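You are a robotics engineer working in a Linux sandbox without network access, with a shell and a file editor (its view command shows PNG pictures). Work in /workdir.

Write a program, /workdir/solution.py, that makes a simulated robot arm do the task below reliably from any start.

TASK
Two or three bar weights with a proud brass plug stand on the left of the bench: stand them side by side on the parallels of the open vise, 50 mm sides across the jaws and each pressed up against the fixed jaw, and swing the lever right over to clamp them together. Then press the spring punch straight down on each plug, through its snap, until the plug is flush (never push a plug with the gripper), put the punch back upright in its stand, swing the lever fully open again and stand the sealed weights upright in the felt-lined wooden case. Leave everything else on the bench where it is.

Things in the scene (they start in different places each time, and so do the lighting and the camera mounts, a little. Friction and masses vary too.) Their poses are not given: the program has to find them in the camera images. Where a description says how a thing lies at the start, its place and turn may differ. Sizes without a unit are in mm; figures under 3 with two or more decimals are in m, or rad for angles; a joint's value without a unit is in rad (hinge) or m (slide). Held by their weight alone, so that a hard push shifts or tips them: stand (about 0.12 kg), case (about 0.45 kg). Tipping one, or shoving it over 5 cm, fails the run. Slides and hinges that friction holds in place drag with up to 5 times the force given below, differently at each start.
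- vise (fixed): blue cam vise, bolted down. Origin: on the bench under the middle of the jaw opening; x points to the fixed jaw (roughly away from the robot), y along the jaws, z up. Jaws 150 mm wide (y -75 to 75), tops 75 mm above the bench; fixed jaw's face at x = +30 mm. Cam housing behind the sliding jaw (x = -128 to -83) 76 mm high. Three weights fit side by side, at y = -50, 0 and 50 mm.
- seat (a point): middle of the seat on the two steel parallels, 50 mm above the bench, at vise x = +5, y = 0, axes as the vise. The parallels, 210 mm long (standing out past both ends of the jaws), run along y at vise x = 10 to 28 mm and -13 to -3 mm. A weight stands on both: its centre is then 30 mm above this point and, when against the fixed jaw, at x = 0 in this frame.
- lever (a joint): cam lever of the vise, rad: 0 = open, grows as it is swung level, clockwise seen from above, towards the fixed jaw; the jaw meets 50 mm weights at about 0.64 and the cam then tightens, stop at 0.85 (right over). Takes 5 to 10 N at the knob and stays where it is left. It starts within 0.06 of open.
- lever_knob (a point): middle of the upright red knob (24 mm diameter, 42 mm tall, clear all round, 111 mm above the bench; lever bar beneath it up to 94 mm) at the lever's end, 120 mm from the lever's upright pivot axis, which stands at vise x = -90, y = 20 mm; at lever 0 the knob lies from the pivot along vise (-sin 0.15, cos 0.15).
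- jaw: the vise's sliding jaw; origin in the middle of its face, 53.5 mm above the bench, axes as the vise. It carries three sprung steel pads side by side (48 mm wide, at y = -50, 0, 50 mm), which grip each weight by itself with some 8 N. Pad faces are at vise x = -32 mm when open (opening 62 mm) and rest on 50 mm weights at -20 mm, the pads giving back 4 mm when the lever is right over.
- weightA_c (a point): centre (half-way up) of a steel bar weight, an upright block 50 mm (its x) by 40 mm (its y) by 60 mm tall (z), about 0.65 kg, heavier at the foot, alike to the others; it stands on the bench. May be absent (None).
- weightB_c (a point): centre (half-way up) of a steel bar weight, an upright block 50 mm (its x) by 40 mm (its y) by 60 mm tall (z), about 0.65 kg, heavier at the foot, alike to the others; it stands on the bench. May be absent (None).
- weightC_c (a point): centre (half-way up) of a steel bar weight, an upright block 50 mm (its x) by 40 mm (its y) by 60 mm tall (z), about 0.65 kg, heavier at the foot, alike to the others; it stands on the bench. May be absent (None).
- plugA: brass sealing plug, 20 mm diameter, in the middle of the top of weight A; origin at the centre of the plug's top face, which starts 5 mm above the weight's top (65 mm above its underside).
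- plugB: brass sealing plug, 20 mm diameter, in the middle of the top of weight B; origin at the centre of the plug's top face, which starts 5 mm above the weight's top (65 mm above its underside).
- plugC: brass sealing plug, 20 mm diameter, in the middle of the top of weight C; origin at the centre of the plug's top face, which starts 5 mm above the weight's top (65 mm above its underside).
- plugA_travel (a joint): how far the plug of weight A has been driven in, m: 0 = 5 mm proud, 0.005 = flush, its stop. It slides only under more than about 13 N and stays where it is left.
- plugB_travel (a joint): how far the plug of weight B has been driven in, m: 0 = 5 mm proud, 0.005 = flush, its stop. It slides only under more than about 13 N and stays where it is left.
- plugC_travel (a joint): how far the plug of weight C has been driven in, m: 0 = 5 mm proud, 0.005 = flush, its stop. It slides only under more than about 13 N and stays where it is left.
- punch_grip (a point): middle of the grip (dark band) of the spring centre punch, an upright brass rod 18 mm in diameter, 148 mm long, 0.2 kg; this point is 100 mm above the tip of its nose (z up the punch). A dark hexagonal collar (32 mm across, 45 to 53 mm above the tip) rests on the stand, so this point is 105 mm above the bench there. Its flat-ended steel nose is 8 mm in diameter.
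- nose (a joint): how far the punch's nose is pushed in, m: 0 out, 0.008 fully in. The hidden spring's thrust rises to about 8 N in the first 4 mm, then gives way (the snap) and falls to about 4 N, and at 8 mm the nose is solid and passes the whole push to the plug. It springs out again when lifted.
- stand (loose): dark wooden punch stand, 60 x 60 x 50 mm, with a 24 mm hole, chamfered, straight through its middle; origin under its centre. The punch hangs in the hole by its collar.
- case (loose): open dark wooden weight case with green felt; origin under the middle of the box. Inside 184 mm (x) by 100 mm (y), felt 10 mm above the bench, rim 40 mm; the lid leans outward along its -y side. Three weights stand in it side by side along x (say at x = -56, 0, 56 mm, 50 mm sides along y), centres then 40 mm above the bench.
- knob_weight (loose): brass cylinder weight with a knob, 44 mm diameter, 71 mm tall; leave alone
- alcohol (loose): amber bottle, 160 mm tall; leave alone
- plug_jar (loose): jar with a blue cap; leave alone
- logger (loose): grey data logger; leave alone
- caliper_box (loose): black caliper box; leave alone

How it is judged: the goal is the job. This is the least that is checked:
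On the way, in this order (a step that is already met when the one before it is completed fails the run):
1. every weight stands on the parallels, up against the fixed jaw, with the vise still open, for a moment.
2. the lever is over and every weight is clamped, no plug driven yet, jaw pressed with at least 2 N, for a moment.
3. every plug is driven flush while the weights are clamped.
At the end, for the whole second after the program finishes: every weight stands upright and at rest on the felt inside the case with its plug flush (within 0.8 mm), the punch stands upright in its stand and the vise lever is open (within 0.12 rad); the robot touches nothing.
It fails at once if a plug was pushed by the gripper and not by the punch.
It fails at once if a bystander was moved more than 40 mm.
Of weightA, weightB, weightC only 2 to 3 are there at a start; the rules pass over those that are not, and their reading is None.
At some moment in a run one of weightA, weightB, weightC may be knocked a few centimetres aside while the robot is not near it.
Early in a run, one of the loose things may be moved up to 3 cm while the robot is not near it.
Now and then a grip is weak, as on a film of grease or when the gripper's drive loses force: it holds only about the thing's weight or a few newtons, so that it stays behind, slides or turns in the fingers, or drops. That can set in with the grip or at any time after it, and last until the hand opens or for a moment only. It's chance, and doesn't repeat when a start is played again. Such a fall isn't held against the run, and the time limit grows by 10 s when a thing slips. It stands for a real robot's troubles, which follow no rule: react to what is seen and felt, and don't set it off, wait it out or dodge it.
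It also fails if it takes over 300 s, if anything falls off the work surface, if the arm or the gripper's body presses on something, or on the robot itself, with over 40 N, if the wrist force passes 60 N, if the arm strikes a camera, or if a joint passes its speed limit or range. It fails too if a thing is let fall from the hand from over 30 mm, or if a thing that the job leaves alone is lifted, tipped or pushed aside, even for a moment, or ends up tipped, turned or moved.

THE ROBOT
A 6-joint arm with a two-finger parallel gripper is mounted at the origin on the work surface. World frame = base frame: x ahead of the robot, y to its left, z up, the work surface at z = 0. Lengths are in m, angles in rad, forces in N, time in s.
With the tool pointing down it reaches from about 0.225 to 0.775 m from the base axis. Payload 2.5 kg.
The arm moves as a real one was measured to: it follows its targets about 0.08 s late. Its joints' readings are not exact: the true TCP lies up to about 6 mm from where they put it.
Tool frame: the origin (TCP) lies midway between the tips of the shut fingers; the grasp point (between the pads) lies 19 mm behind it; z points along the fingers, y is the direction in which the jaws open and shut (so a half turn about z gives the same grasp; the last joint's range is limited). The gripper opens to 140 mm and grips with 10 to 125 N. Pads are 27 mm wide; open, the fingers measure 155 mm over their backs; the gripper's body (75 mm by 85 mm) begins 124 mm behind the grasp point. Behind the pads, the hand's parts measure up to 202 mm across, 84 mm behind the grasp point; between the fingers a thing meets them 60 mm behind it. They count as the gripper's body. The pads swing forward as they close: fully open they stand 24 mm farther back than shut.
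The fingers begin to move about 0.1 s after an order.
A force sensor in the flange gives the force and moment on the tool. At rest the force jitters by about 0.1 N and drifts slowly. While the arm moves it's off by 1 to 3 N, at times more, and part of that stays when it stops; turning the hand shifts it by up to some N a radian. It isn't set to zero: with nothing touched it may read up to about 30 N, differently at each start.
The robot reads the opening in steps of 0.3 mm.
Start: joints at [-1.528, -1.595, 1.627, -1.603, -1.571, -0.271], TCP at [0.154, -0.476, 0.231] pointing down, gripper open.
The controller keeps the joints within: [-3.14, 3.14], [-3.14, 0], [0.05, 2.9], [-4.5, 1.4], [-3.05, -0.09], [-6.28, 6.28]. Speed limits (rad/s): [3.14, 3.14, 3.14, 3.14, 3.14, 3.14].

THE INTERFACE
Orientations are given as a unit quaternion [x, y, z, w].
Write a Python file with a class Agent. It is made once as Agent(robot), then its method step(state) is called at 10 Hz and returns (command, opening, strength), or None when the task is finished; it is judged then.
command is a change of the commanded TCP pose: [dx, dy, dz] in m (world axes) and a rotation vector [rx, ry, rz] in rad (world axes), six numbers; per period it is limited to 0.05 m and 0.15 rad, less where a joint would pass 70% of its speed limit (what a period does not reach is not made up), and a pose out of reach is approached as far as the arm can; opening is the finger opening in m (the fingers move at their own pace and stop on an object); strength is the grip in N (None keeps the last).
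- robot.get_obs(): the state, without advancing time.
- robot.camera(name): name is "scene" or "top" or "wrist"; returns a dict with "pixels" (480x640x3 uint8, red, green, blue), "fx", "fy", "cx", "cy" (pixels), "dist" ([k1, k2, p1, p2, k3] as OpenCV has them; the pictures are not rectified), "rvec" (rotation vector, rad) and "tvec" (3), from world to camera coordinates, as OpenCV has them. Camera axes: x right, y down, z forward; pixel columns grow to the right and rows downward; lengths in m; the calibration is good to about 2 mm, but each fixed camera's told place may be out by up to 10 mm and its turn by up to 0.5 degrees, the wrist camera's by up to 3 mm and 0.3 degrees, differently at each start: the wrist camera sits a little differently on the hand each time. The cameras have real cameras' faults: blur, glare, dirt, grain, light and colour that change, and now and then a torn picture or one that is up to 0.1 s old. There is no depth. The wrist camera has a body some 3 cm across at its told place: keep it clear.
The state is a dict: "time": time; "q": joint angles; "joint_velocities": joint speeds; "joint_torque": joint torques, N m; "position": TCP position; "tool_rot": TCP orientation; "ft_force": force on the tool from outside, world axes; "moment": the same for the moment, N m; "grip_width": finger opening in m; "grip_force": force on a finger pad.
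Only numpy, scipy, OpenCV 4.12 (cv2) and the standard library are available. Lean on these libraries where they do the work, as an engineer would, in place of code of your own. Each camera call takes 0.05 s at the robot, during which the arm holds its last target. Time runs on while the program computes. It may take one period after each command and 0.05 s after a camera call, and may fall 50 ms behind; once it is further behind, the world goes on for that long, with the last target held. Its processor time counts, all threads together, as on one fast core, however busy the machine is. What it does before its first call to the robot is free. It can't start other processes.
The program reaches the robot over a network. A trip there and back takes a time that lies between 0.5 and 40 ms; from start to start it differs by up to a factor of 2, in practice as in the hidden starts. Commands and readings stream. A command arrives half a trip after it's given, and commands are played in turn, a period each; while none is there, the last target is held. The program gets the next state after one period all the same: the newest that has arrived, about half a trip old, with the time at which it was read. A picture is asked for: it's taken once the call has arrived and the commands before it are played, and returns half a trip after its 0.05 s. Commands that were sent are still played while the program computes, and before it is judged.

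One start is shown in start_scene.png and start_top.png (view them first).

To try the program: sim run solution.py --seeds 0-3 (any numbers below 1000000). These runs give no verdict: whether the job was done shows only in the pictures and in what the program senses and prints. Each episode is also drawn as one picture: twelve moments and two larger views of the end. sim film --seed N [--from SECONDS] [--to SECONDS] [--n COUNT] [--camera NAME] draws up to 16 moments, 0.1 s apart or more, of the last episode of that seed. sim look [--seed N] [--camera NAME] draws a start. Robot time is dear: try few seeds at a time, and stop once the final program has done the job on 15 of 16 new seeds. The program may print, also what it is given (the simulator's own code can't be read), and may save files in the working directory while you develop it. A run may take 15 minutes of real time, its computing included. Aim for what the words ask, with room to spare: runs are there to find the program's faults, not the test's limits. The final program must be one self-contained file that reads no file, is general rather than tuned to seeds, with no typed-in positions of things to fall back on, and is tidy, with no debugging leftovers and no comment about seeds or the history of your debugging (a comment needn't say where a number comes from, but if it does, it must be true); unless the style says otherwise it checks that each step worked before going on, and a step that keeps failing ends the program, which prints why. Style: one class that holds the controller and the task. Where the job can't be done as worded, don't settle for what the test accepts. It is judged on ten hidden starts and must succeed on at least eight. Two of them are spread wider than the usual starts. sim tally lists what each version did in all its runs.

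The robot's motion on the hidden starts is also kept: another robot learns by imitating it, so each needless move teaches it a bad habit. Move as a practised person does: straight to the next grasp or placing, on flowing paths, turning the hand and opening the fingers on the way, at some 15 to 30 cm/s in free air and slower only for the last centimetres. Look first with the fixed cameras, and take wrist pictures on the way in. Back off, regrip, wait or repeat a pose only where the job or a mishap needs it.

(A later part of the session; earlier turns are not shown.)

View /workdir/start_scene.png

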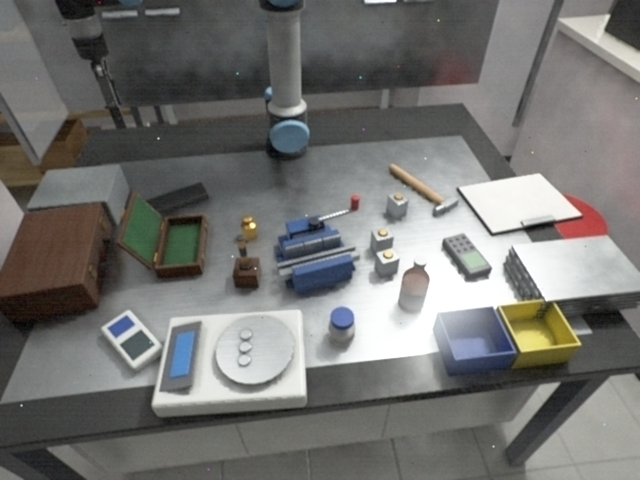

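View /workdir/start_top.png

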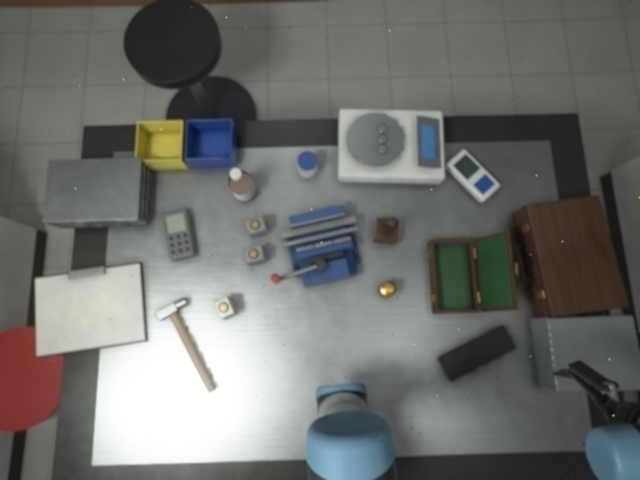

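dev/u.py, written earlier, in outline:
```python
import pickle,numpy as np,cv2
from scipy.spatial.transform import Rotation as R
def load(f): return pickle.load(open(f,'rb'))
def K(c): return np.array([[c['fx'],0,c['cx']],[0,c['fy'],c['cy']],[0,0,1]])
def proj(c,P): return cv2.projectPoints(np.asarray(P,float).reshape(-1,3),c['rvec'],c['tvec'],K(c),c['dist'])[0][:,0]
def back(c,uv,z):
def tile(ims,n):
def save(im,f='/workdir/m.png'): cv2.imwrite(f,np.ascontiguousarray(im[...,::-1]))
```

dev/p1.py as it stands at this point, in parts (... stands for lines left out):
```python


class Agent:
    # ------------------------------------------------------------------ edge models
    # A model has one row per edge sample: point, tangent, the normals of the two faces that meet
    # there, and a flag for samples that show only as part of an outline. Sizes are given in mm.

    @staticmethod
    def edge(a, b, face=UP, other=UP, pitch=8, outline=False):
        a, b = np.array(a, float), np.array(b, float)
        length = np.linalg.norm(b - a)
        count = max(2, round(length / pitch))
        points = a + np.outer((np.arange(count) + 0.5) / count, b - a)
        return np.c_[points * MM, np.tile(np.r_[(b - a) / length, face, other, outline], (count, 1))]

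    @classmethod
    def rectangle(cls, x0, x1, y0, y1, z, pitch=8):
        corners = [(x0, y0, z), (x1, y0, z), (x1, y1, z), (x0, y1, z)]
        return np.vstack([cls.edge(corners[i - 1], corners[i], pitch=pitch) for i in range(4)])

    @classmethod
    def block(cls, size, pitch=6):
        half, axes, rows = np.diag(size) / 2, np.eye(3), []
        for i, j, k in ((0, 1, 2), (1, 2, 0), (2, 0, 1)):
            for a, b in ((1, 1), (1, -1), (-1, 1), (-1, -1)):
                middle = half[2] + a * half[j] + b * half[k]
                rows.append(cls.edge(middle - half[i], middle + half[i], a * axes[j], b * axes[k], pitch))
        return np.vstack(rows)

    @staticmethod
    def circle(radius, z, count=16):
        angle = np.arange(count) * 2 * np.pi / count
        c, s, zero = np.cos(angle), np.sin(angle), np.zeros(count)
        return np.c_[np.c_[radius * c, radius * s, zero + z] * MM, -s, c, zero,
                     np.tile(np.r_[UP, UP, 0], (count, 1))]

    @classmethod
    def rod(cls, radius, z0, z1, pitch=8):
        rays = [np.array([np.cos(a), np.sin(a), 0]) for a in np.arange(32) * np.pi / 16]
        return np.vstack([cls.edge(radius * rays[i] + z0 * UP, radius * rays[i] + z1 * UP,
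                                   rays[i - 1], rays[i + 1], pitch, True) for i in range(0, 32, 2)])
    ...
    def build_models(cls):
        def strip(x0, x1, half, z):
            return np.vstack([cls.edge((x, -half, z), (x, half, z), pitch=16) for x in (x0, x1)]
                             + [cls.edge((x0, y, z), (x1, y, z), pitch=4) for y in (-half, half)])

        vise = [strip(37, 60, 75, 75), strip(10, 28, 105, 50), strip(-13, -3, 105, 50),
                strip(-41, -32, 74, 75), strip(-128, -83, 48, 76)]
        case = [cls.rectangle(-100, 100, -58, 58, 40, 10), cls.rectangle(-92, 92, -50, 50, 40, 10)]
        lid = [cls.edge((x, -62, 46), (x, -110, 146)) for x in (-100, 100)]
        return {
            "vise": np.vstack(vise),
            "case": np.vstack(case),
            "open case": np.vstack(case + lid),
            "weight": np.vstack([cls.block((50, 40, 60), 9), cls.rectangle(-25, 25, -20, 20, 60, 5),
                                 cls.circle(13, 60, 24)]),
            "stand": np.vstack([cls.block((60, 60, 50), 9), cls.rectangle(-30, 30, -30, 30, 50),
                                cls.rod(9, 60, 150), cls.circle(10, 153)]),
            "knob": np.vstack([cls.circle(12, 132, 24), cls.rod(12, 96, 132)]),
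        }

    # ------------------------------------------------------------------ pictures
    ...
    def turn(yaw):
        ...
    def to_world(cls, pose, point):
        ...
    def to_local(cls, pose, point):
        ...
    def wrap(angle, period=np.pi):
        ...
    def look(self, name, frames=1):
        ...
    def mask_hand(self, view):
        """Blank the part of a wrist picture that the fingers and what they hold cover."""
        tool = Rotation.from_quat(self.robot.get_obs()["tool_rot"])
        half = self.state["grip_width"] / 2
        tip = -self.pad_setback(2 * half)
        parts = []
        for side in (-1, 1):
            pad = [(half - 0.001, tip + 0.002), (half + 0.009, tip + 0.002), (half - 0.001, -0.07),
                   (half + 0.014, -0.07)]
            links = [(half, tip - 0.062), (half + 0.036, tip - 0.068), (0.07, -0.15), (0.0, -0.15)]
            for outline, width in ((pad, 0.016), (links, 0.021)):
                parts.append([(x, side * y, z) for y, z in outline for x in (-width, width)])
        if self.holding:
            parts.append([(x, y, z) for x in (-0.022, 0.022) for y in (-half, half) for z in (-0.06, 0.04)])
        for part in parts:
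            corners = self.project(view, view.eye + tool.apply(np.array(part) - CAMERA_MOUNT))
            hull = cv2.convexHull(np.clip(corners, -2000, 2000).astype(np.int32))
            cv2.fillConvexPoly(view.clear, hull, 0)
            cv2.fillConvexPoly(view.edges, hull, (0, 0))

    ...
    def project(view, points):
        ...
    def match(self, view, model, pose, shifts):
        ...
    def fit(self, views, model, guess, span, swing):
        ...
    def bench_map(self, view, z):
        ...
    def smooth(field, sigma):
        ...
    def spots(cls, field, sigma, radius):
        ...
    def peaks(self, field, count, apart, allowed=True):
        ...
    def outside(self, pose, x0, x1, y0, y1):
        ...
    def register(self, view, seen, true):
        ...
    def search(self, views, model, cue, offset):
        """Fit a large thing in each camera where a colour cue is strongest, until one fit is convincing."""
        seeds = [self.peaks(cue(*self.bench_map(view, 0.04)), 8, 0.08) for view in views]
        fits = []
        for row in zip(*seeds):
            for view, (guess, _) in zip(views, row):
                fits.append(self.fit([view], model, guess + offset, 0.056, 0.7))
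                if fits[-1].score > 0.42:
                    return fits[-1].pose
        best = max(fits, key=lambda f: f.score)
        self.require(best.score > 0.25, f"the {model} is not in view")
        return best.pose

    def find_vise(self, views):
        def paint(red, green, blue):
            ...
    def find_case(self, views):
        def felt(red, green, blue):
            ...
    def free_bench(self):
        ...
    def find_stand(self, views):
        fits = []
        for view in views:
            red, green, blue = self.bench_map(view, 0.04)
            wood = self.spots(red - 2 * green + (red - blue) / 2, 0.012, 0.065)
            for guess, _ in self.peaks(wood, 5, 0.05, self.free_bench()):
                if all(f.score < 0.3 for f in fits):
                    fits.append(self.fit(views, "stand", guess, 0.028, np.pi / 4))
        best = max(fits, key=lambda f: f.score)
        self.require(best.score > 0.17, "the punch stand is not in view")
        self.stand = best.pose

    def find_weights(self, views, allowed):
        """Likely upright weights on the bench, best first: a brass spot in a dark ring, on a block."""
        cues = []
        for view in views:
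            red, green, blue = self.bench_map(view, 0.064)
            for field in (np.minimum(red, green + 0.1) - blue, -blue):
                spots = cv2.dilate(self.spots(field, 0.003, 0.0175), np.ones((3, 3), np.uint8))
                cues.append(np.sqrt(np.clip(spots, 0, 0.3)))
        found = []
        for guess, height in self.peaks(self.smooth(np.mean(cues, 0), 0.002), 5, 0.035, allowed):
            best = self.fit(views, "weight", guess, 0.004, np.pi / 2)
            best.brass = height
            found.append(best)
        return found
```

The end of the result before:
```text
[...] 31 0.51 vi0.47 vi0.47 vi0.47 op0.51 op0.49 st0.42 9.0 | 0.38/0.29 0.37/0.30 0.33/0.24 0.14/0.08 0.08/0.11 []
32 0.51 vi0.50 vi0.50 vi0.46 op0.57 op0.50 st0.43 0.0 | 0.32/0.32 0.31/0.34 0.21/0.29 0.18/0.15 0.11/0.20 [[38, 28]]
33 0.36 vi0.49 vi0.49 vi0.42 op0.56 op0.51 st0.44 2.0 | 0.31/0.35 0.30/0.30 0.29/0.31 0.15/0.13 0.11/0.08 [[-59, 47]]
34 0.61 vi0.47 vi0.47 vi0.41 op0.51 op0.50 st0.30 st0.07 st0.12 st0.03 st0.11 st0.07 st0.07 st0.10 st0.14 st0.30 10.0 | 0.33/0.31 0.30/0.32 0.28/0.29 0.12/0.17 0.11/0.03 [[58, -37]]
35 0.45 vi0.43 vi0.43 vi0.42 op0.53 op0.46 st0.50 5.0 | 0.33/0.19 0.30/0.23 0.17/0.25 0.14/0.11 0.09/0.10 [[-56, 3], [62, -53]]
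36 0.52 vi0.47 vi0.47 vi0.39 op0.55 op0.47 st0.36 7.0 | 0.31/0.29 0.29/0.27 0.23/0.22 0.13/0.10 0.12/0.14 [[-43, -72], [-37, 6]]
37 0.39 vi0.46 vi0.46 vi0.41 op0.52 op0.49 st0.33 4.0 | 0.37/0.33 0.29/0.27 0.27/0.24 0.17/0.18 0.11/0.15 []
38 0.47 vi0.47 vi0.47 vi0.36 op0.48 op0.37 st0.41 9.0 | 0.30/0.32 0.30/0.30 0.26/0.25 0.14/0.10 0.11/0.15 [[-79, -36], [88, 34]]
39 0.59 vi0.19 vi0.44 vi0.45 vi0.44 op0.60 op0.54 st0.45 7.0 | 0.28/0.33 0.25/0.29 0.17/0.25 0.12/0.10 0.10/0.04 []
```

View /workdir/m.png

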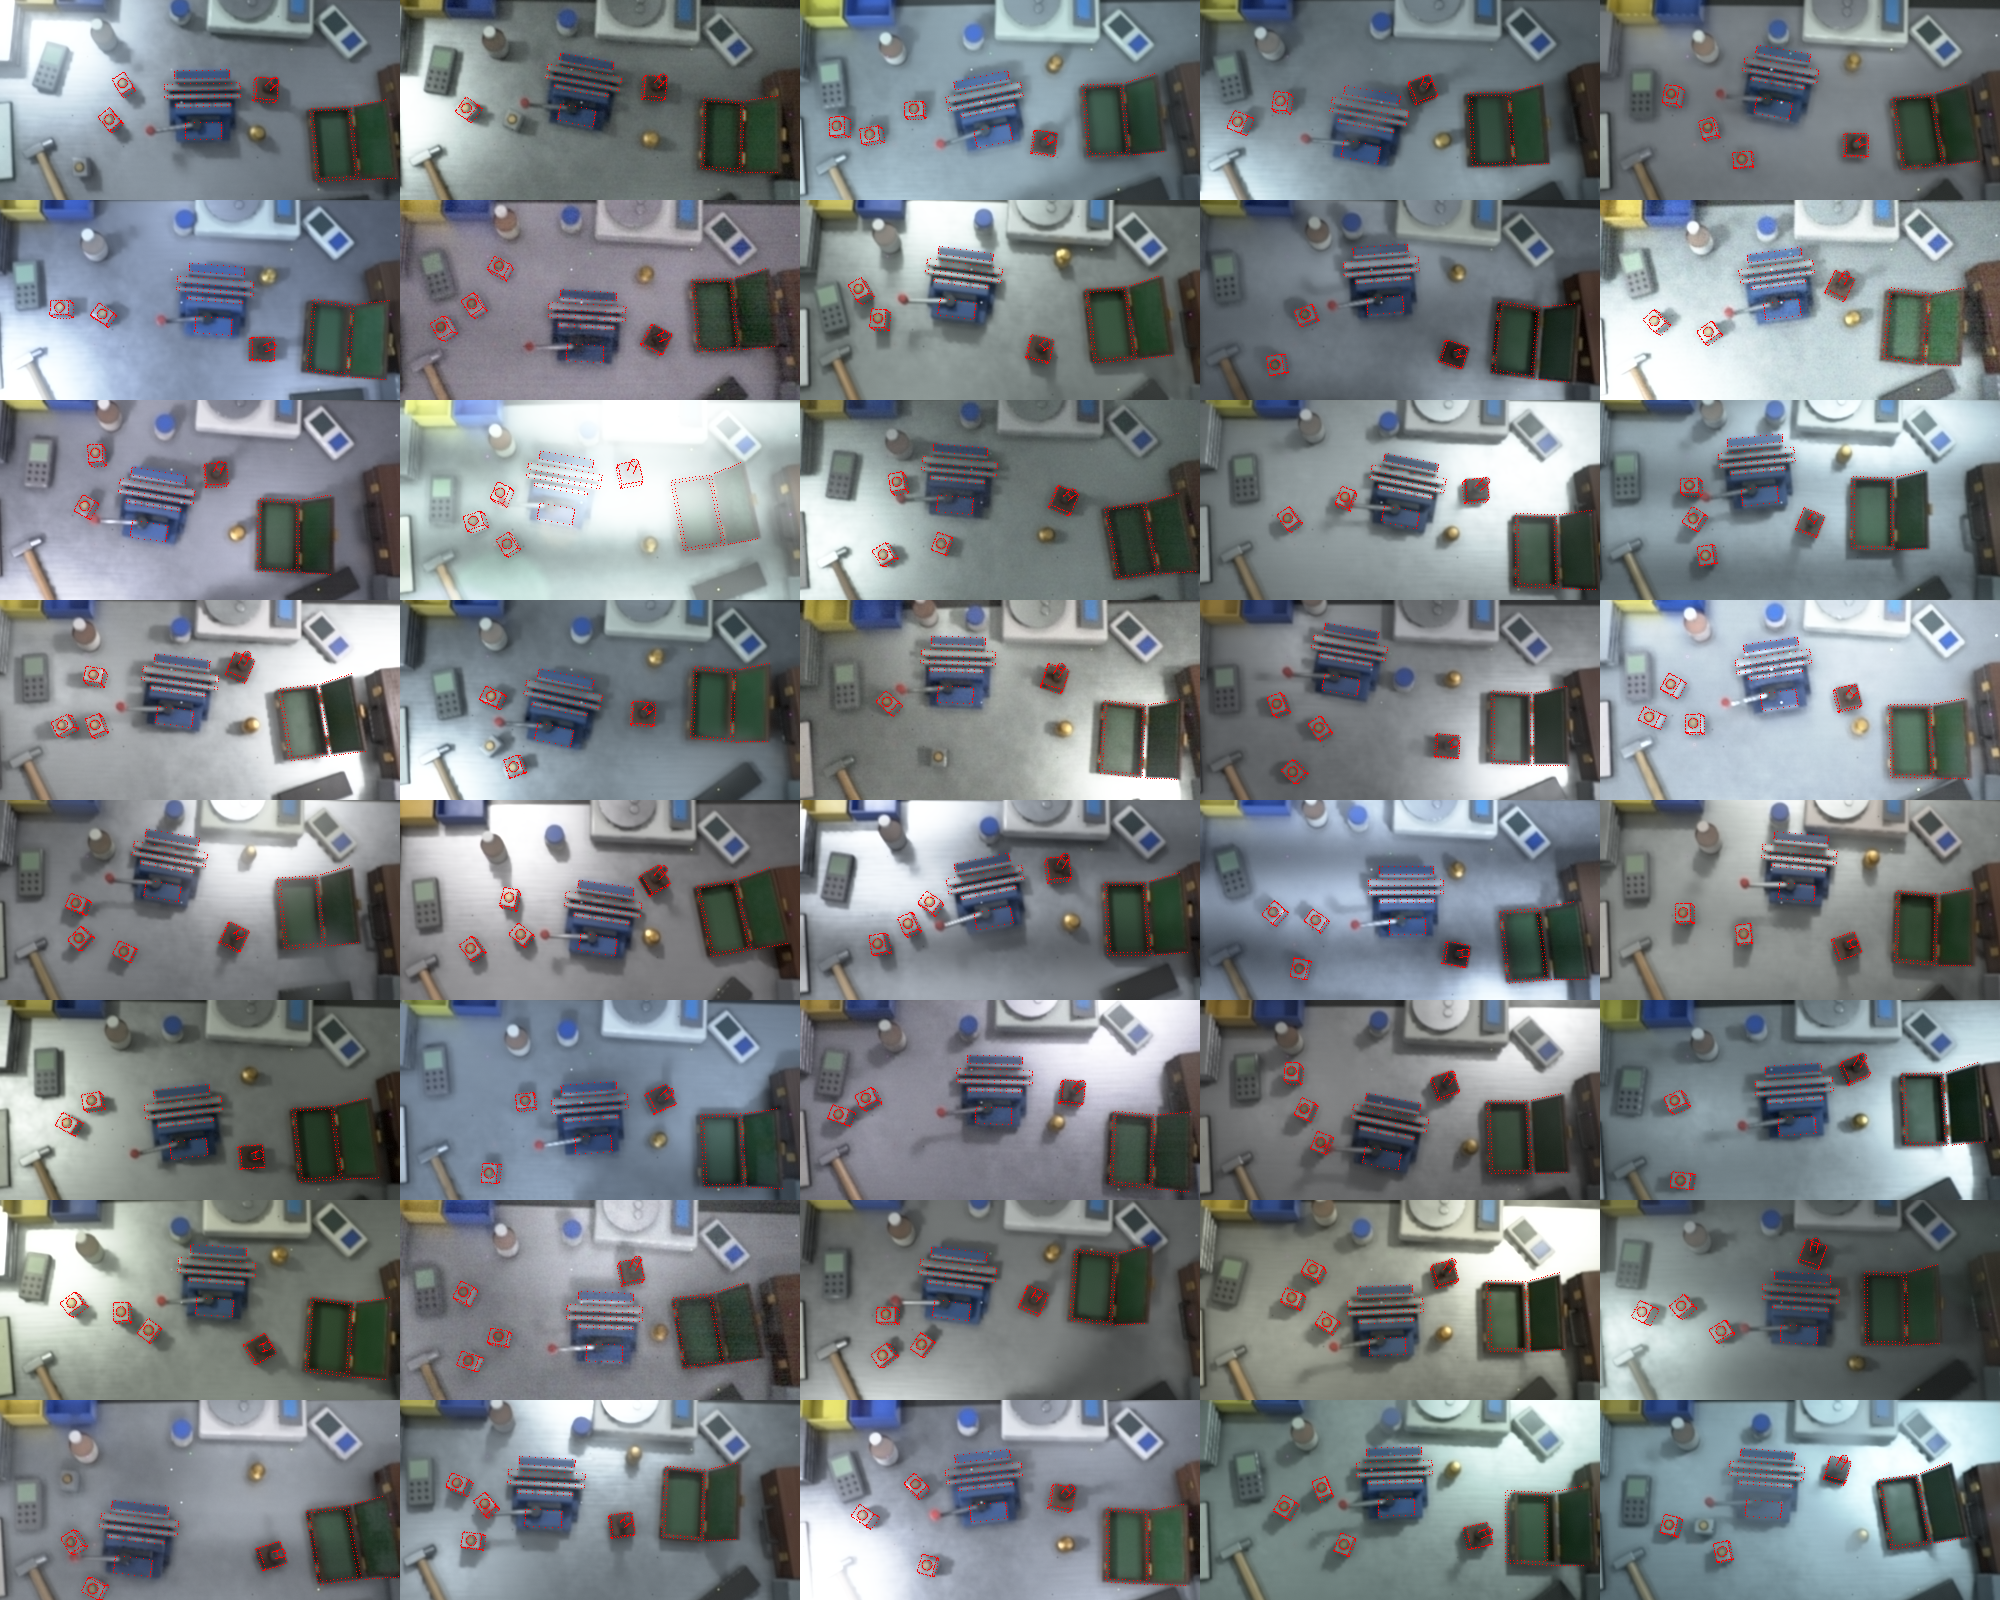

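```bash
cd /workdir/dev; cat >> p0.py <<'E'

PERIOD = 0.1
SPEED = 0.28
ACCELERATION = 0.7
CREEP = 0.015
TURN_RADIUS = 0.22          # a radian of hand turn takes as long as this much travel
HAND_YAW = -np.pi / 2       # relative to a thing: jaws along its x, wrist camera on its -y side
CAMERA_MOUNT = np.array([0.073, -0.0247, -0.2242])

SEAT_HEIGHT = 0.05
FELT_HEIGHT = 0.01
VISE_SLOTS = (-0.05, 0.0, 0.05)
CASE_SLOTS = (0.056, 0.0, -0.056)
PIVOT = np.array([-0.09, 0.02, 0.0])
LEVER_STOP = 0.85
WEIGHT_GRIP = 0.031         # heights of the TCP above what the thing stands on
KNOB_GRIP = 0.104
PUNCH_GRIP = 0.086
PUNCH_TIP = 0.081           # from the TCP down to the nose of the held punch
E
python3 - <<'E'
s=open('p1.py').read()
s=s.replace('''class Agent:
''','''class Agent:
    def __init__(self, robot):
        cv2.setNumThreads(1)
        self.robot = robot
        self.models = self.build_models()
        self.grid = np.moveaxis(np.mgrid[0.1:0.8:MAP_STEP, -0.65:0.65:MAP_STEP], 0, -1)
        distance = np.linalg.norm(self.grid, axis=-1)
        self.in_reach = (distance > REACH[0]) & (distance < REACH[1])
        self.mount_error = {name: np.zeros(3) for name in (*FIXED, "wrist")}
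        self.vise = self.case = self.stand = self.bottle = None
        self.weights = []
        self.lever = 0.03
        self.state = self.position = self.angles = None
        self.speed, self.opening, self.strength = 0.0, 0.07, 60.0
        self.holding = None
        self.way_out = []
        self.wrist_checked = False
        self.script = self.run()

    def step(self, state):
        self.state = state
        try:
            return next(self.script, None)
        except RuntimeError as reason:
            print(f"Stopped: {reason}")
            return None

    @staticmethod
    def require(condition, reason):
        if not condition:
            raise RuntimeError(reason)

''')
s=s.replace('''cls.rod(12, 96, 132)]),
''','''cls.rod(12, 96, 132)]),
            "plug": cls.circle(13, 60, 32),
            "bottle": np.vstack([cls.rod(31, 5, 105), cls.circle(15, 160), cls.rod(15, 142, 160)]),
''')
s=s.replace("score > 0.42","score > 0.39").replace("f.score < 0.3 for","f.score < 0.27 for")
s=s.replace('''        if self.holding:
            parts.append([(x, y, z) for x in (-0.022, 0.022) for y in (-half, half) for z in (-0.06, 0.04)])
''','')
s=s.replace('''self.robot.get_obs()["tool_rot"])
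''','''self.robot.get_obs()["tool_rot"])
''')
s=s.replace('''            best.brass = height
            found.append(best)
        return found
''','''            best.score += height
            found.append(best)
        return sorted((f for f in found if f.score > 0.34), key=lambda f: -f.score)

    def find_bottle(self, views):
        """The bottle is the one bystander tall enough to be in the hand's way."""
        fits = []
        for view in views:
            red, green, blue = self.bench_map(view, 0.11)
            amber = self.spots(2 * red - green - blue, 0.012, 0.06)
            fits += [self.fit(views, "bottle", guess, 0.036, 0)
                     for guess, _ in self.peaks(amber, 8, 0.05, self.free_bench())]
        best = max(fits, key=lambda f: f.score)
        self.bottle = best.pose if best.score > 0.25 else None
''')
open('p1.py','w').write(s)
E
cat > p2.py <<'E'

    def survey(self):
        views = [self.look(name, 3) for name in FIXED]
        self.find_vise(views)
        self.find_case(views)
        self.find_stand(views)
        self.find_bottle(views)
        for found in self.find_weights(views, self.free_bench() & (self.grid[..., 1] > self.vise[1]))[:3]:
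            self.weights.append(SimpleNamespace(pose=found.pose, place="bench", sure=found.score > 0.41,
                                                sealed=False))
        self.require(self.weights, "no weight is in view")

    def locate(self, view, model, guess, span, swing, least=0.3):
        """The pose of a thing in a wrist picture, or None if it is not clearly there."""
        found = self.fit([view], model, guess, span, swing)
        return found.pose if found.score > least else None

    def knob_at(self, angle):
        return self.to_world(self.vise, PIVOT + 0.12 * np.array([np.sin(angle - 0.15), np.cos(angle - 0.15), 0]))

    def read_lever(self, view, span=0.008):
        knob = self.locate(view, "knob", np.r_[self.knob_at(self.lever), 0], span, 0)
        if knob is not None:
            x, y, _ = self.to_local(self.vise, knob) - PIVOT
            self.lever = np.arctan2(x, y) + 0.15
        return knob

    def align_with_wrist(self):
        """Shift all that the fixed cameras found to where the wrist camera, and so the arm, has it."""
        view = self.look("wrist")
        vise = self.locate(view, "vise", self.vise, 0.02, 0.03)
        if vise is not None:
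            shift = np.r_[vise[:3] - self.vise[:3], 0]
            for pose in [self.case, self.stand, self.bottle] + [w.pose for w in self.weights]:
                if pose is not None:
                    pose += shift
            self.vise = vise

    # ------------------------------------------------------------------ clearance

    @staticmethod
    def attitude(angles):
        """Tool rotation for (yaw, lean); a positive lean tips the hand away from its camera's side."""
        yaw, lean = np.moveaxis(np.asarray(angles), -1, 0)
        return Rotation.from_euler("ZXY", np.stack([yaw, np.full_like(yaw, np.pi), lean], -1))

    @staticmethod
    def pad_setback(opening):
        return 0.024 * (opening / 0.14) ** 2.4

    def hand_points(self, opening):
        """Points on the outside of the hand, its camera and its load, in the tool frame."""
        half, tip = opening / 2, -self.pad_setback(opening)
        knuckle = 0.064 + 0.53 * half
        outline = [(0.014, half, tip), (0.014, half + 0.008, tip), (0.014, half + 0.013, tip - 0.058),
                   (0.018, half + 0.032, tip - 0.072), (0.018, knuckle, -0.135), (0.038, 0.045, -0.145),
                   (0.04, 0.04, -0.25)]
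        side = np.vstack([np.linspace(a, b, n, endpoint=False)
                          for a, b, n in zip(outline, outline[1:], (1, 4, 2, 4, 2, 3))])
        points = [side * (x, y, 1) for x in (-1, 0, 1) for y in (-1, 1)]
        points.append(CAMERA_MOUNT + 0.02 * np.vstack([np.eye(3), -np.eye(3)]))
        if self.holding:
            points.append(self.holding.points)
        return np.vstack(points)

    def obstacles(self, without=None):
        """Upright boxes with rounded corners: x, y, yaw, half sizes, corner radius, bottom and top."""
        def box(pose, x0, x1, y0, y1, top, bottom=-50, radius=0):
            x, y, _ = self.to_world(pose, np.array([x0 + x1, y0 + y1, 0]) * MM / 2)
            sizes = np.array([(x1 - x0) / 2, (y1 - y0) / 2, radius, bottom, top]) * MM
            return np.r_[x, y, pose[3], sizes[:3], sizes[3:] + pose[2]]

        lever = np.r_[self.knob_at(self.lever), self.vise[3] + 0.15 - self.lever]
        boxes = [box(self.vise, -128, 60, -78, 78, 76), box(self.vise, -90, 45, -105, 105, 20),
                 box(self.vise, -13, 28, -105, 105, 50),
                 box(lever, 0, 0, 0, 0, 132, 88, 12), box(lever, 0, 0, -130, 0, 96, 82, 7),
                 box(self.stand, -30, 30, -30, 30, 58), box(self.stand, 0, 0, 0, 0, 153, radius=12),
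                 box(self.case, -100, 100, -58, 58, 40), box(self.case, -100, 100, -100, -75, 100),
                 box(self.case, -100, 100, -122, -98, 150)]
        if without == "punch":
            del boxes[6]
        if self.bottle is not None:
            boxes += [box(self.bottle, 0, 0, 0, 0, 128, radius=37), box(self.bottle, 0, 0, 0, 0, 165, radius=21)]
        boxes += [box(w.pose, -25, 25, -20, 20, 65) for w in self.weights
                  if w is not without and w.place != "hand"]
        return np.array(boxes, np.float32)

    def clearance(self, positions, angles, points, boxes):
        """Least distance between the hand and the obstacles, for each of several poses."""
        cloud = points @ self.attitude(angles).as_matrix().transpose(0, 2, 1) + positions[:, None]
        px, py, pz = np.moveaxis(cloud.astype(np.float32), -1, 0)
        x, y, yaw, half_x, half_y, radius, bottom, top = boxes.T[..., None, None]
        dx, dy, c, s = px - x, py - y, np.cos(yaw), np.sin(yaw)
        u, v = abs(c * dx + s * dy) - half_x, abs(c * dy - s * dx) - half_y

        def beyond(a, b):
            return np.sqrt(np.maximum(a, 0) ** 2 + np.maximum(b, 0) ** 2) + np.minimum(np.maximum(a, b), 0)

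        return beyond(beyond(u, v) - radius, np.maximum(bottom - pz, pz - top)).min((0, 2))

    # ------------------------------------------------------------------ motion

    def command(self, position=None, angles=None):
        """Spend one period going to a pose (by default, staying), and notice if the load is gone."""
        position = self.position if position is None else np.array(position, float)
        angles = self.angles if angles is None else np.array(angles, float)
        turn = (self.attitude(angles) * self.attitude(self.angles).inv()).as_rotvec()
        change = np.r_[position - self.position, turn]
        self.position, self.angles = position, angles
        self.speed = np.linalg.norm(change[:3]) / PERIOD
        yield change, self.opening, self.strength
        if self.holding:
            self.require(self.state["grip_width"] > self.holding.width - 0.006,
                         f"the {self.holding.name} slipped out of the fingers")

    def pause(self, periods):
        for _ in range(periods):
            yield from self.command()

    def follow(self, path, speed=SPEED, end_speed=0.0, limit=20.0, passing=None):
        """Run smoothly along rows of (x, y, z, yaw, lean), giving up if the hand meets something.

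        passing is (point, action): the action is called where the path comes nearest to the point.
        """
        scale = np.array([1, 1, 1, TURN_RADIUS, TURN_RADIUS])
        path = path[np.r_[True, np.linalg.norm(np.diff(path, axis=0) * scale, axis=1) > 1e-7]]
        if len(path) < 3:
            return
        moves = np.diff(path, axis=0) * scale
        lengths = np.maximum(np.linalg.norm(moves[:, :3], axis=1), np.linalg.norm(moves[:, 3:], axis=1))
        bend = np.linalg.norm(np.diff(moves[:, :3] / lengths[:, None], axis=0), axis=1) / lengths[1:]
        speeds = np.r_[self.speed, np.sqrt(1.5 * ACCELERATION / (bend + 1e-6)).clip(0.06, speed), end_speed]
        for i, length in enumerate(lengths):
            speeds[i + 1] = min(speeds[i + 1], np.sqrt(speeds[i] ** 2 + 2 * ACCELERATION * length))
        for i, length in reversed(list(enumerate(lengths))):
            speeds[i] = min(speeds[i], np.sqrt(speeds[i + 1] ** 2 + 2 * ACCELERATION * length))
        times = np.r_[0, np.cumsum(2 * lengths / (speeds[:-1] + speeds[1:]))]
        ticks = np.linspace(0, times[-1], int(np.ceil(times[-1] / PERIOD)) + 1)[1:]
        poses = np.column_stack([np.interp(ticks, times, column) for column in path.T])
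        nearest = passing and np.linalg.norm(poses[:, :2] - passing[0][:2], axis=1).argmin()
        rest = self.state["ft_force"]
        for i, pose in enumerate(poses):
            yield from self.command(pose[:3], pose[3:])
            if np.linalg.norm(self.state["ft_force"] - rest) > limit:
                back = poses[i - 3] if i >= 3 else path[0]
                yield from self.command(back[:3], back[3:])
                raise RuntimeError("the hand met something on its way")
            if i == nearest:
                passing[1]()

    @staticmethod
    def line(points, angles):
        """A path through points with the hand's angles held and the corners rounded."""
        points = np.array(points)
        for _ in range(5):
            cuts = np.stack([0.75 * points[:-1] + 0.25 * points[1:], 0.25 * points[:-1] + 0.75 * points[1:]], 1)
            points = np.vstack([points[0], cuts.reshape(-1, 3), points[-1]])
        return np.c_[points, np.tile(angles, (len(points), 1))]

    def curve(self, controls, angles):
        """A cubic Bezier path along which the hand turns from its present angles to new ones."""
        t = np.linspace(0, 1, 61)[:, None]
        blend = np.hstack([(1 - t) ** 3, 3 * t * (1 - t) ** 2, 3 * t ** 2 * (1 - t), t ** 3])
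        return np.c_[blend @ np.array(controls), blend @ np.array([self.angles] * 2 + [angles] * 2)]

    def move(self, goal, **options):
        yield from self.follow(self.line([self.position, goal], self.angles), **options)

    def travel(self, goal, angles, opening=None, axis=UP, without=None, end_speed=0.12, passing=None):
        """Leave by the way out, then take the lowest clear arc that comes down on the goal along axis."""
        way_out = self.line([self.position, *self.way_out], self.angles)
        start = way_out[-1, :3]
        points = self.hand_points(max(opening or 0, self.state["grip_width"]))
        boxes = self.obstacles(without)
        least = min(0.03, np.linalg.norm(goal - start) / 3)
        rises = least + np.array([0, 0.03, 0.06, 0.1, 0.15, 0.22])
        arcs = [self.curve([start, start + a * UP, goal + b * axis, goal], angles) for a in rises for b in rises]
        arcs.sort(key=lambda arc: np.linalg.norm(np.diff(arc[:, :3], axis=0), axis=1).sum())
        shortfalls = []
        for arc in arcs:
            probe = arc[::4]
            room = self.clearance(probe[:, :3], probe[:, 3:], points, boxes)
            near_ends = [room[i] + 0.1 * np.linalg.norm(probe[:, :2] - probe[i, :2], axis=1) for i in (0, -1)]
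            shortfalls.append((np.minimum(np.minimum(*near_ends), 0.025) - room).max())
            if shortfalls[-1] < 0.003:
                break
        path = np.vstack([way_out, arcs[np.argmin(shortfalls)]])
        for order in self.follow(path, end_speed=end_speed, passing=passing):
            yield order
            if self.state["position"][2] > start[2] - 0.008:
                self.way_out = []
            if not self.way_out and opening:
                self.opening = opening

    def approach(self, goal, angles, straight, axis=UP, end_speed=0.0):
        """Come down on a freshly seen goal, in line with it for the last straight stretch."""
        gate = goal + straight * axis
        ease = max((self.position - gate) @ axis, 0) / 3 * axis
        bend = self.curve([self.position, self.position - ease, gate + ease, gate], angles)
        self.way_out = [gate]
        yield from self.follow(np.vstack([bend, self.line([gate, goal], angles)]), 0.18, end_speed, limit=12)

    def touch(self, direction, distance, force, speed=CREEP):
        """Creep until something pushes back; say whether it did."""
        rest = self.state["ft_force"]
        for _ in range(round(distance / (speed * PERIOD))):
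            yield from self.command(self.position + direction * speed * PERIOD)
            if (rest - self.state["ft_force"]) @ direction > force:
                yield from self.command(self.position + direction * ((self.state["position"] - self.position) @ direction))
                return True
        return False

    def grip(self, name, width, strength, points=np.empty((0, 3))):
        """Close on a thing of known width; points outline it in the world."""
        self.opening, self.strength = max(width - 0.018, 0.0), strength
        for count in range(20):
            before = self.state["grip_width"]
            yield from self.command()
            if count > 1 and abs(self.state["grip_width"] - before) < 0.0005:
                break
        self.require(abs(self.state["grip_width"] - width) < 0.004, f"the fingers did not close on the {name}")
        self.holding = SimpleNamespace(name=name, width=width,
                                       points=(points - self.position) @ self.attitude(self.angles).as_matrix())

    def release(self, room=0.016):
        width = self.state["grip_width"]
        self.holding, self.opening = None, width + room
        for _ in range(10):
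            yield from self.command()
            if self.state["grip_width"] > width + 0.003:
                return
        raise RuntimeError("the fingers did not open")
E
cat > p3.py <<'E'

    # ------------------------------------------------------------------ weights

    def plan_grasp(self, weight):
        """The cheapest grasp across the 50 mm side, leaning the hand where something is in its way."""
        boxes, options = self.obstacles(weight), []
        for half_turn in (0, np.pi):
            yaw = HAND_YAW + self.wrap(weight.pose[3] + half_turn, 2 * np.pi)
            for lean in (0.0, 0.25, 0.45, 0.62, 0.78):
                for aside in (0.0, 0.007):
                    for opening in (0.074, 0.064):
                        position = self.to_world(np.r_[weight.pose[:3], yaw],
                                                 (-aside, 0, WEIGHT_GRIP + 0.0135 * np.sin(lean)))
                        cost = (abs(yaw - self.angles[0]) + abs(yaw - HAND_YAW - self.vise[3]) + 2 * lean
                                + abs(lean - self.angles[1]) + 40 * aside - 30 * opening)
                        options.append(SimpleNamespace(position=position, angles=np.array([yaw, lean]),
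                                                       opening=opening, cost=cost))
        best = None
        for option in sorted(options, key=lambda o: o.cost):
            if best and option.cost > best.cost:
                break
            option.axis = -self.attitude(option.angles).apply(UP)
            way_in = option.position + np.outer((0, 0.008, 0.03, 0.06, 0.1), option.axis)
            option.room = self.clearance(way_in, np.tile(option.angles, (5, 1)),
                                         self.hand_points(option.opening), boxes).min()
            wrist = np.linalg.norm((option.position + 0.4 * option.axis)[:2])
            option.cost += 6e4 * max(0.012 - option.room, 0) ** 2 + 50 * (not REACH[0] < wrist < REACH[1])
            if not best or option.cost < best.cost:
                best = option
        return best

    def plan_lift(self, weight):
        """The way out for a gripped weight: straight up, or first aside from under the lever."""
        rise = (0.04 if weight.pose[2] > 0 else 0.02) * UP
        if weight.pose[2] > 0:
            return [self.position + rise]
        boxes, points = self.obstacles(weight), self.hand_points(self.holding.width)
        shifts = [np.zeros(3)] + [size * self.turn(a)[:, 0] for size in (0.02, 0.04)
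                                  for a in np.arange(8) * np.pi / 4]
        costs = []
        for shift in shifts:
            way = self.position + np.vstack([shift / 2, shift + np.outer(np.arange(7) * 0.02, UP)])
            room = self.clearance(way, np.tile(self.angles, (len(way), 1)), points, boxes)
            costs.append(np.linalg.norm(shift) + 6 * max(0.012 - room.min(), 0))
            if costs[0] == 0:
                break
        shift = shifts[np.argmin(costs)]
        return [self.position + rise / 3, self.position + shift + rise / 2, self.position + shift + 1.5 * rise]

    def see_weights(self, view, target):
        """Update the weights on the bench from a wrist picture; say whether the target is among them."""
        pose = self.locate(view, "weight", target.pose, 0.008, np.pi / 2)
        if pose is None:
            plug = self.fit([view], "plug", target.pose, 0.06, 0).pose
            pose = self.locate(view, "weight", plug, 0.003, np.pi / 2, 0.22)
        if pose is not None:
            target.pose, target.sure = pose, True
        return pose is not None

    def pick_weight(self, weight, passing=None):
        grasp = self.plan_grasp(weight)
        height = 0.11 if weight.place == "bench" else 0.07
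        yield from self.travel(grasp.position + height * grasp.axis, grasp.angles, grasp.opening, grasp.axis,
                               passing=passing)
        view = self.look("wrist")
        self.require(self.see_weights(view, weight), "a weight is not where it was")
        self.read_lever(view)
        grasp = self.plan_grasp(weight)
        self.opening = grasp.opening
        if np.abs(grasp.angles - self.angles).max() > 0.4:
            yield from self.travel(grasp.position + 0.08 * grasp.axis, grasp.angles, axis=grasp.axis)
            self.see_weights(self.look("wrist"), weight)
            grasp = self.plan_grasp(weight)
        yield from self.approach(grasp.position, grasp.angles, 0.042, grasp.axis)
        outline = np.mgrid[-0.025:0.025:4j, -0.02:0.02:3j, 0:0.06:3j].reshape(3, -1).T
        yield from self.grip("weight", 0.05, 60, self.to_world(weight.pose, outline))
        tool = self.attitude(self.angles)
        if not self.wrist_checked:
            self.check_wrist_camera(weight)
        self.holding.foot = tool.inv().apply(weight.pose[:3] - self.position) * (1, 0, 1)
        self.way_out = self.plan_lift(weight)
        weight.place = "hand"

    def check_wrist_camera(self, weight):
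        """A gripped weight lies midway between the fingers, which shows the camera's sideways error."""
        view = self.look("wrist")
        plug = self.locate(view, "plug", weight.pose, 0.008, 0, 0.4)
        if plug is not None:
            across = self.attitude(self.angles).apply((0, 1, 0))
            self.mount_error["wrist"] += view.rot @ across * ((self.position - plug[:3]) @ across)
            self.wrist_checked = True

    def hand_over(self, frame, spot, yaw):
        """TCP position and angles that put the held weight's foot on a spot of a frame."""
        angles = np.array([frame[3] + yaw, self.angles[1]])
        return self.to_world(frame, spot) - self.attitude(angles).apply(self.holding.foot), angles

    def load_weight(self, weight, slot, passing=None):
        yield from self.pick_weight(weight, passing)
        spot = (0.0, slot, SEAT_HEIGHT)
        goal, angles = self.hand_over(self.vise, spot, HAND_YAW)
        yield from self.travel(goal + 0.06 * UP, angles, end_speed=0.08)
        vise = self.locate(self.look("wrist"), "vise", self.vise, 0.012, 0.03, 0.2)
        self.require(vise is not None, "the vise is not in the wrist picture")
        self.vise = vise
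        goal, angles = self.hand_over(self.vise, spot, HAND_YAW)
        yield from self.approach(goal + 0.005 * UP, angles, 0.03, end_speed=CREEP)
        forward = self.turn(self.vise[3])[:, 0]
        self.require((yield from self.touch(forward, 0.014, 3)), "the weight did not meet the fixed jaw")
        self.require((yield from self.touch(-UP, 0.014, 5)), "the weight did not meet the parallels")
        foot = self.position + self.attitude(angles).apply(self.holding.foot)
        weight.pose, weight.place = np.r_[foot[:2], SEAT_HEIGHT, self.vise[3]], "vise"
        self.way_out = [self.position + 0.045 * UP]
        yield from self.release()

    def case_weight(self, weight, slot):
        yield from self.pick_weight(weight)
        spot = (slot, 0.005, FELT_HEIGHT)
        goal, angles = self.hand_over(self.case, spot, -np.pi)
        yield from self.travel(goal + 0.1 * UP, angles)
        case = self.locate(self.look("wrist"), "open case", self.case, 0.036, 0.15, 0.2)
        self.require(case is not None, "the case is not in the wrist picture")
        self.case = case
        goal, angles = self.hand_over(self.case, spot, -np.pi)
        yield from self.approach(goal + 0.005 * UP, angles, 0.06, end_speed=CREEP)
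        self.require((yield from self.touch(-UP, 0.016, 4)), "the weight did not meet the felt")
        weight.pose, weight.place = np.r_[self.to_world(self.case, spot), self.case[3] + np.pi / 2], "case"
        self.way_out = [self.position + 0.045 * UP]
        yield from self.release()

    # ------------------------------------------------------------------ lever

    def swing_lever(self, target):
        def hand(angle):
            return np.r_[self.knob_at(angle) + KNOB_GRIP * UP, self.vise[3] + HAND_YAW + 0.15 - angle, 0]

        start = hand(self.lever)
        yield from self.travel(start[:3] + 0.07 * UP, start[3:], 0.046)
        knob = self.read_lever(self.look("wrist"), 0.015)
        self.require(knob is not None, "the lever's knob is not in the wrist picture")
        offset = np.r_[knob[:3] - self.knob_at(self.lever), 0, 0]
        start = hand(self.lever) + offset
        yield from self.approach(start[:3], start[3:], 0.036)
        yield from self.grip("knob", 0.024, 40)
        sense = np.sign(target - self.lever)
        yield from self.follow(np.array([hand(a) + offset for a in np.linspace(self.lever, target - 0.04 * sense, 40)]),
                               0.15, CREEP, 45)
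        self.lever = target - 0.04 * sense
        rest = self.state["ft_force"]
        for _ in range(8):
            self.lever += 0.008 * sense
            pose = hand(self.lever) + offset
            yield from self.command(pose[:3], pose[3:])
            if np.linalg.norm(self.state["ft_force"] - rest) > 10:
                break
        self.lever = target
        self.way_out = [self.position + 0.038 * UP]
        yield from self.release()

    # ------------------------------------------------------------------ punch

    def seal(self):
        angles = np.array([self.vise[3] + HAND_YAW, 0])
        yield from self.travel(self.stand[:3] + 0.2 * UP, angles, 0.05)
        stand = self.locate(self.look("wrist"), "stand", self.stand, 0.036, 0.3, 0.2)
        self.require(stand is not None, "no stand")
        self.stand = stand
        home = stand[:3] + PUNCH_GRIP * UP
        yield from self.approach(home, angles, 0.075)
        yield from self.grip("punch", 0.018, 100, stand[:3] + np.outer((0.005, 0.03, 0.055), UP))
        self.way_out = [home + 0.06 * UP]
        for weight in self.weights:
            top = weight.pose[:3] + (0.065 + PUNCH_TIP) * UP
            yield from self.travel(top + 0.008 * UP, angles, without="punch", end_speed=CREEP)
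            yield from self.touch(-UP, 0.03, 30, 0.008)
            self.way_out = [top + 0.008 * UP]
            yield from self.move(top, limit=70, end_speed=0.1)
        yield from self.travel(home + 0.07 * UP, angles, without="punch")
        yield from self.approach(home + 0.004 * UP, angles, 0.05, end_speed=CREEP)
        yield from self.touch(-UP, 0.012, 3)
        self.way_out = [self.position + 0.078 * UP]
        yield from self.release()

    def run(self):
        self.position = np.array(self.state["position"], float)
        heading = Rotation.from_quat(self.state["tool_rot"]).apply((1, 0, 0))
        self.angles = np.array([np.arctan2(heading[1], heading[0]), 0.0])
        self.survey()
        passing = (self.vise, self.align_with_wrist)
        for slot in VISE_SLOTS[:len(self.weights)]:
            weight = min((w for w in self.weights if w.place == "bench"), key=lambda w: self.plan_grasp(w).cost)
            yield from self.load_weight(weight, slot, passing)
            passing = None
        self.weights.sort(key=lambda w: w.pose[1])
        yield from self.swing_lever(LEVER_STOP)
        yield from self.seal()
        yield from self.swing_lever(0)
        for weight, slot in zip(self.weights, CASE_SLOTS):
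            yield from self.case_weight(weight, slot)
        yield from self.move(self.way_out[-1])
E
cat > dbg.py <<'E'


import pickle, time, traceback, inspect
np.set_printoptions(precision=4, suppress=True, linewidth=170)
Base = Agent
class Agent(Base):
    def __init__(s, r):
        s.L = dict(log=[], pics=[], ev=[]); s.real = r
        class Rb:
            def get_obs(_): return r.get_obs()
            def camera(_, n):
                c = r.camera(n); s.L['pics'].append((s.state['time'], n, c, s.state, {k: v.copy() for k, v in s.mount_error.items()})); return c
        super().__init__(Rb())
    def ev(s, *a): s.L['ev'].append(f"{s.state['time']:.1f} " + ' '.join(str(x) for x in a))
    def fit(s, views, model, guess, span, swing, *a, **k):
        f = super().fit(views, model, guess, span, swing, *a, **k)
        if s.state['time'] > 0: s.ev('fit', len(s.L['pics']) - 1, views[0].name, model, f'{f.score:.2f} {f.share:.2f}', f.pose, ((f.pose - guess) * 1000).round(1))
        return f
    def plan_grasp(s, *a):
        g = super().plan_grasp(*a); s.ev('grasp', g.angles, g.opening, f'room {g.room:.4f} cost {g.cost:.1f}'); return g
    def step(s, st):
        t = time.process_time()
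        try: o = super().step(st)
        except Exception: traceback.print_exc(); print(traceback.format_exc()); o = None
        g, names = s.script, []
        while g is not None and hasattr(g, 'gi_code'): names.append(g.gi_code.co_name); g = g.gi_yieldfrom
        s.L['log'].append((st, s.position.copy(), s.angles.copy(), s.opening, '/'.join(names[1:]), time.process_time() - t))
        if o is None:
            k = 0
            while True:
                try: f = open(f'/workdir/data/run{k}.pkl', 'xb'); break
                except FileExistsError: k += 1
            s.L['end'] = dict(vise=s.vise, case=s.case, stand=s.stand, bottle=s.bottle, w=[vars(w) for w in s.weights], me=s.mount_error)
            s.L['final'] = [s.real.camera(n) for n in ('scene', 'top', 'wrist')]
            pickle.dump(s.L, f); f.close(); print('run file', k)
        return o
E
cat > mk.sh <<'E'
cd /workdir/dev; cat p0.py p1.py p2.py p3.py > ../solution.py; cat ../solution.py dbg.py > logged.py
E
cat > show.py <<'E'
from u import *
import sys
L=load(f'/workdir/data/run{sys.argv[1]}.pkl')
if len(sys.argv)==2: print('\n'.join(L['ev']));print(L['end']); print('slow',[(round(l[0]['time'],1),round(l[5],2)) for l in L['log'] if l[5]>.12])
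elif sys.argv[2]=='ph':
    p=None
    for l in L['log']:
        if l[4].replace('/command','')!=p: p=l[4].replace('/command','');print(f"{l[0]['time']:.1f} {p}",end='; ')
elif sys.argv[2]=='pic': save(tile([L['pics'][int(i)][2]['pixels'] for i in sys.argv[3:]],min(3,len(sys.argv)-3)))
elif sys.argv[2]=='ev': print('\n'.join(e for e in L['ev'] if float(sys.argv[3])<=float(e.split()[0])<=float(sys.argv[4])))
else:
  f0=L['log'][0][0]['ft_force']
  for a,b in zip(sys.argv[2::2],sys.argv[3::2]):
    for st,p,an,o,n,c in L['log']:
        if float(a)<=st['time']<=float(b): print(f"{st['time']:.2f}",*(st['position']*1e3).round(1),'| cz',(p[2]*1e3).round(1),'| F',*(st['ft_force']-f0).round(1),f"| w{st['grip_width']*1e3:.1f} g{st['grip_force']:.0f}",n.replace('/command','').split('/')[-1])
    print()
E
sh mk.sh; cd ..; time sim run dev/logged.py --seeds 5; cd dev; python3 show.py 0;python3 show.py 0 ph
```

```text
seed 5: ran (46.27 s, 0.22 s of it while the program computed)
  peaks (forces smoothed over 0.04 s; joint_speed as a share of its limit): {'wrist_N': 38.79, 'joint_speed': 0.46}
  printed:
    Stopped: the weight slipped out of the fingers
    run file 0
seed 5 drawn, picture: /workdir/pics/film_43_5.png
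1 run
0.0 grasp [-0.0031  0.    ] 0.074 room 0.0367 cost 0.7
0.0 grasp [-0.5969  0.    ] 0.074 room 0.0430 cost -0.5
0.0 grasp [-0.5969  0.    ] 0.074 room 0.0430 cost -0.5
2.8 fit 6 wrist vise 0.45 0.61 [ 0.5875 -0.0612  0.     -0.0718] [10.3  4.8  0.  22.9]
4.0 fit 7 wrist weight 0.56 1.00 [0.5169 0.2433 0.     0.9793] [-3.6 -1.7  0.   5.4]
4.0 fit 7 wrist knob 0.45 1.00 [0.4932 0.0855 0.     0.    ] [-0.2  0.4  0.   0. ]
4.0 grasp [-0.5915  0.    ] 0.074 room 0.0447 cost -1.2
5.3 fit 8 wrist plug 0.80 0.88 [0.5165 0.2425 0.     0.9793] [-0.4 -0.7  0.   0. ]
7.4 fit 9 wrist vise 0.37 0.51 [ 0.5835 -0.0673  0.     -0.0752] [-4.  -6.2  0.  -3.4]
9.3 grasp [-3.1447  0.    ] 0.074 room 0.1116 cost 0.8
9.3 grasp [-3.1447  0.    ] 0.074 room 0.1116 cost 0.8
11.8 fit 10 wrist weight 0.52 1.00 [ 0.5338  0.3612  0.     -1.5848] [ -6.3   1.    0.  -10.9]
11.8 fit 10 wrist knob 0.00 0.00 [0.478  0.0675 0.     0.    ] [-11.8 -11.8   0.    0. ]
11.8 grasp [-3.1556  0.    ] 0.074 room 0.1177 cost -0.7
15.3 fit 11 wrist vise 0.39 0.67 [ 0.5844 -0.067   0.     -0.0752] [0.9 0.3 0.  0. ]
18.6 fit 12 wrist knob 0.70 1.00 [0.4887 0.0811 0.     0.    ] [-1.9  1.5  0.   0. ]
23.7 fit 13 wrist stand 0.52 1.00 [ 0.4165 -0.1941  0.     -0.034 ] [-4.4 -8.   0.  17.5]
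38.2 fit 14 wrist knob 0.55 1.00 [0.5788 0.047  0.     0.    ] [-1.3  1.5  0.   0. ]
41.7 grasp [-1.646  0.   ] 0.074 room 0.0102 cost -1.9
43.2 fit 15 wrist weight 0.69 1.00 [ 0.5839 -0.1175  0.05   -0.0557] [ 0.3  0.   0.  19.6]
43.2 fit 15 wrist knob 0.00 0.00 [0.4746 0.0668 0.     0.    ] [-12.6 -12.6   0.    0. ]
43.2 grasp [-1.6265  0.    ] 0.074 room 0.0102 cost -2.0
{'vise': array([ 0.5844, -0.067 ,  0.    , -0.0752]), 'case': array([ 0.449, -0.375,  0.   , -0.157]), 'stand': array([ 0.4165, -0.1941,  0.    , -0.034 ]), 'bottle': array([0.709 , 0.2723, 0.    , 0.    ]), 'w': [{'pose': array([ 0.5839, -0.1175,  0.05  , -0.0557]), 'place': 'hand', 'sure': True, 'sealed': False}, {'pose': array([ 0.5888, -0.0673,  0.05  , -0.0752]), 'place': 'vise', 'sure': True, 'sealed': False}], 'me': {'top': array([ 0.0035, -0.0016,  0.0004]), 'scene': array([ 0.0034, -0.0013,  0.0014]), 'wrist': array([-0.0008, -0.    ,  0.    ])}}
slow [(0.0, 0.55)]
0.0 load_weight/pick_weight/travel; 4.0 load_weight/pick_weight/approach/follow; 4.9 load_weight/pick_weight/grip; 5.3 load_weight/travel; 7.4 load_weight/approach/follow; 8.1 load_weight/touch; 9.1 load_weight/release; 9.3 load_weight/pick_weight/travel; 11.8 load_weight/pick_weight/approach/follow; 12.7 load_weight/pick_weight/grip; 13.1 load_weight/travel; 15.3 load_weight/approach/follow; 15.9 load_weight/touch; 17.0 load_weight/release; 17.2 swing_lever/travel; 18.6 swing_lever/approach/follow; 19.4 swing_lever/grip; 19.8 swing_lever/follow; 21.2 swing_lever; 21.8 swing_lever/release; 22.0 seal/travel; 23.7 seal/approach/follow; 24.6 seal/grip; 25.0 seal/travel; 26.5 seal/touch; 29.7 seal/move/follow; 29.9 seal/travel; 30.5 seal/touch; 33.7 seal/move/follow; 33.9 seal/travel; 35.1 seal/approach/follow; 35.6 seal/touch; 36.1 seal/release; 36.3 swing_lever/travel; 38.2 swing_lever/approach/follow; 38.9 swing_lever/grip; 39.3 swing_lever/follow; 40.7 swing_lever; 41.5 swing_lever/release; 41.7 case_weight/pick_weight/travel;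 43.2 case_weight/pick_weight/approach/follow; 43.9 case_weight/pick_weight/grip; 44.3 case_weight/travel; 44.8 ; 

real	1m40.564s
user	0m0.045s
sys	0m0.000s
```

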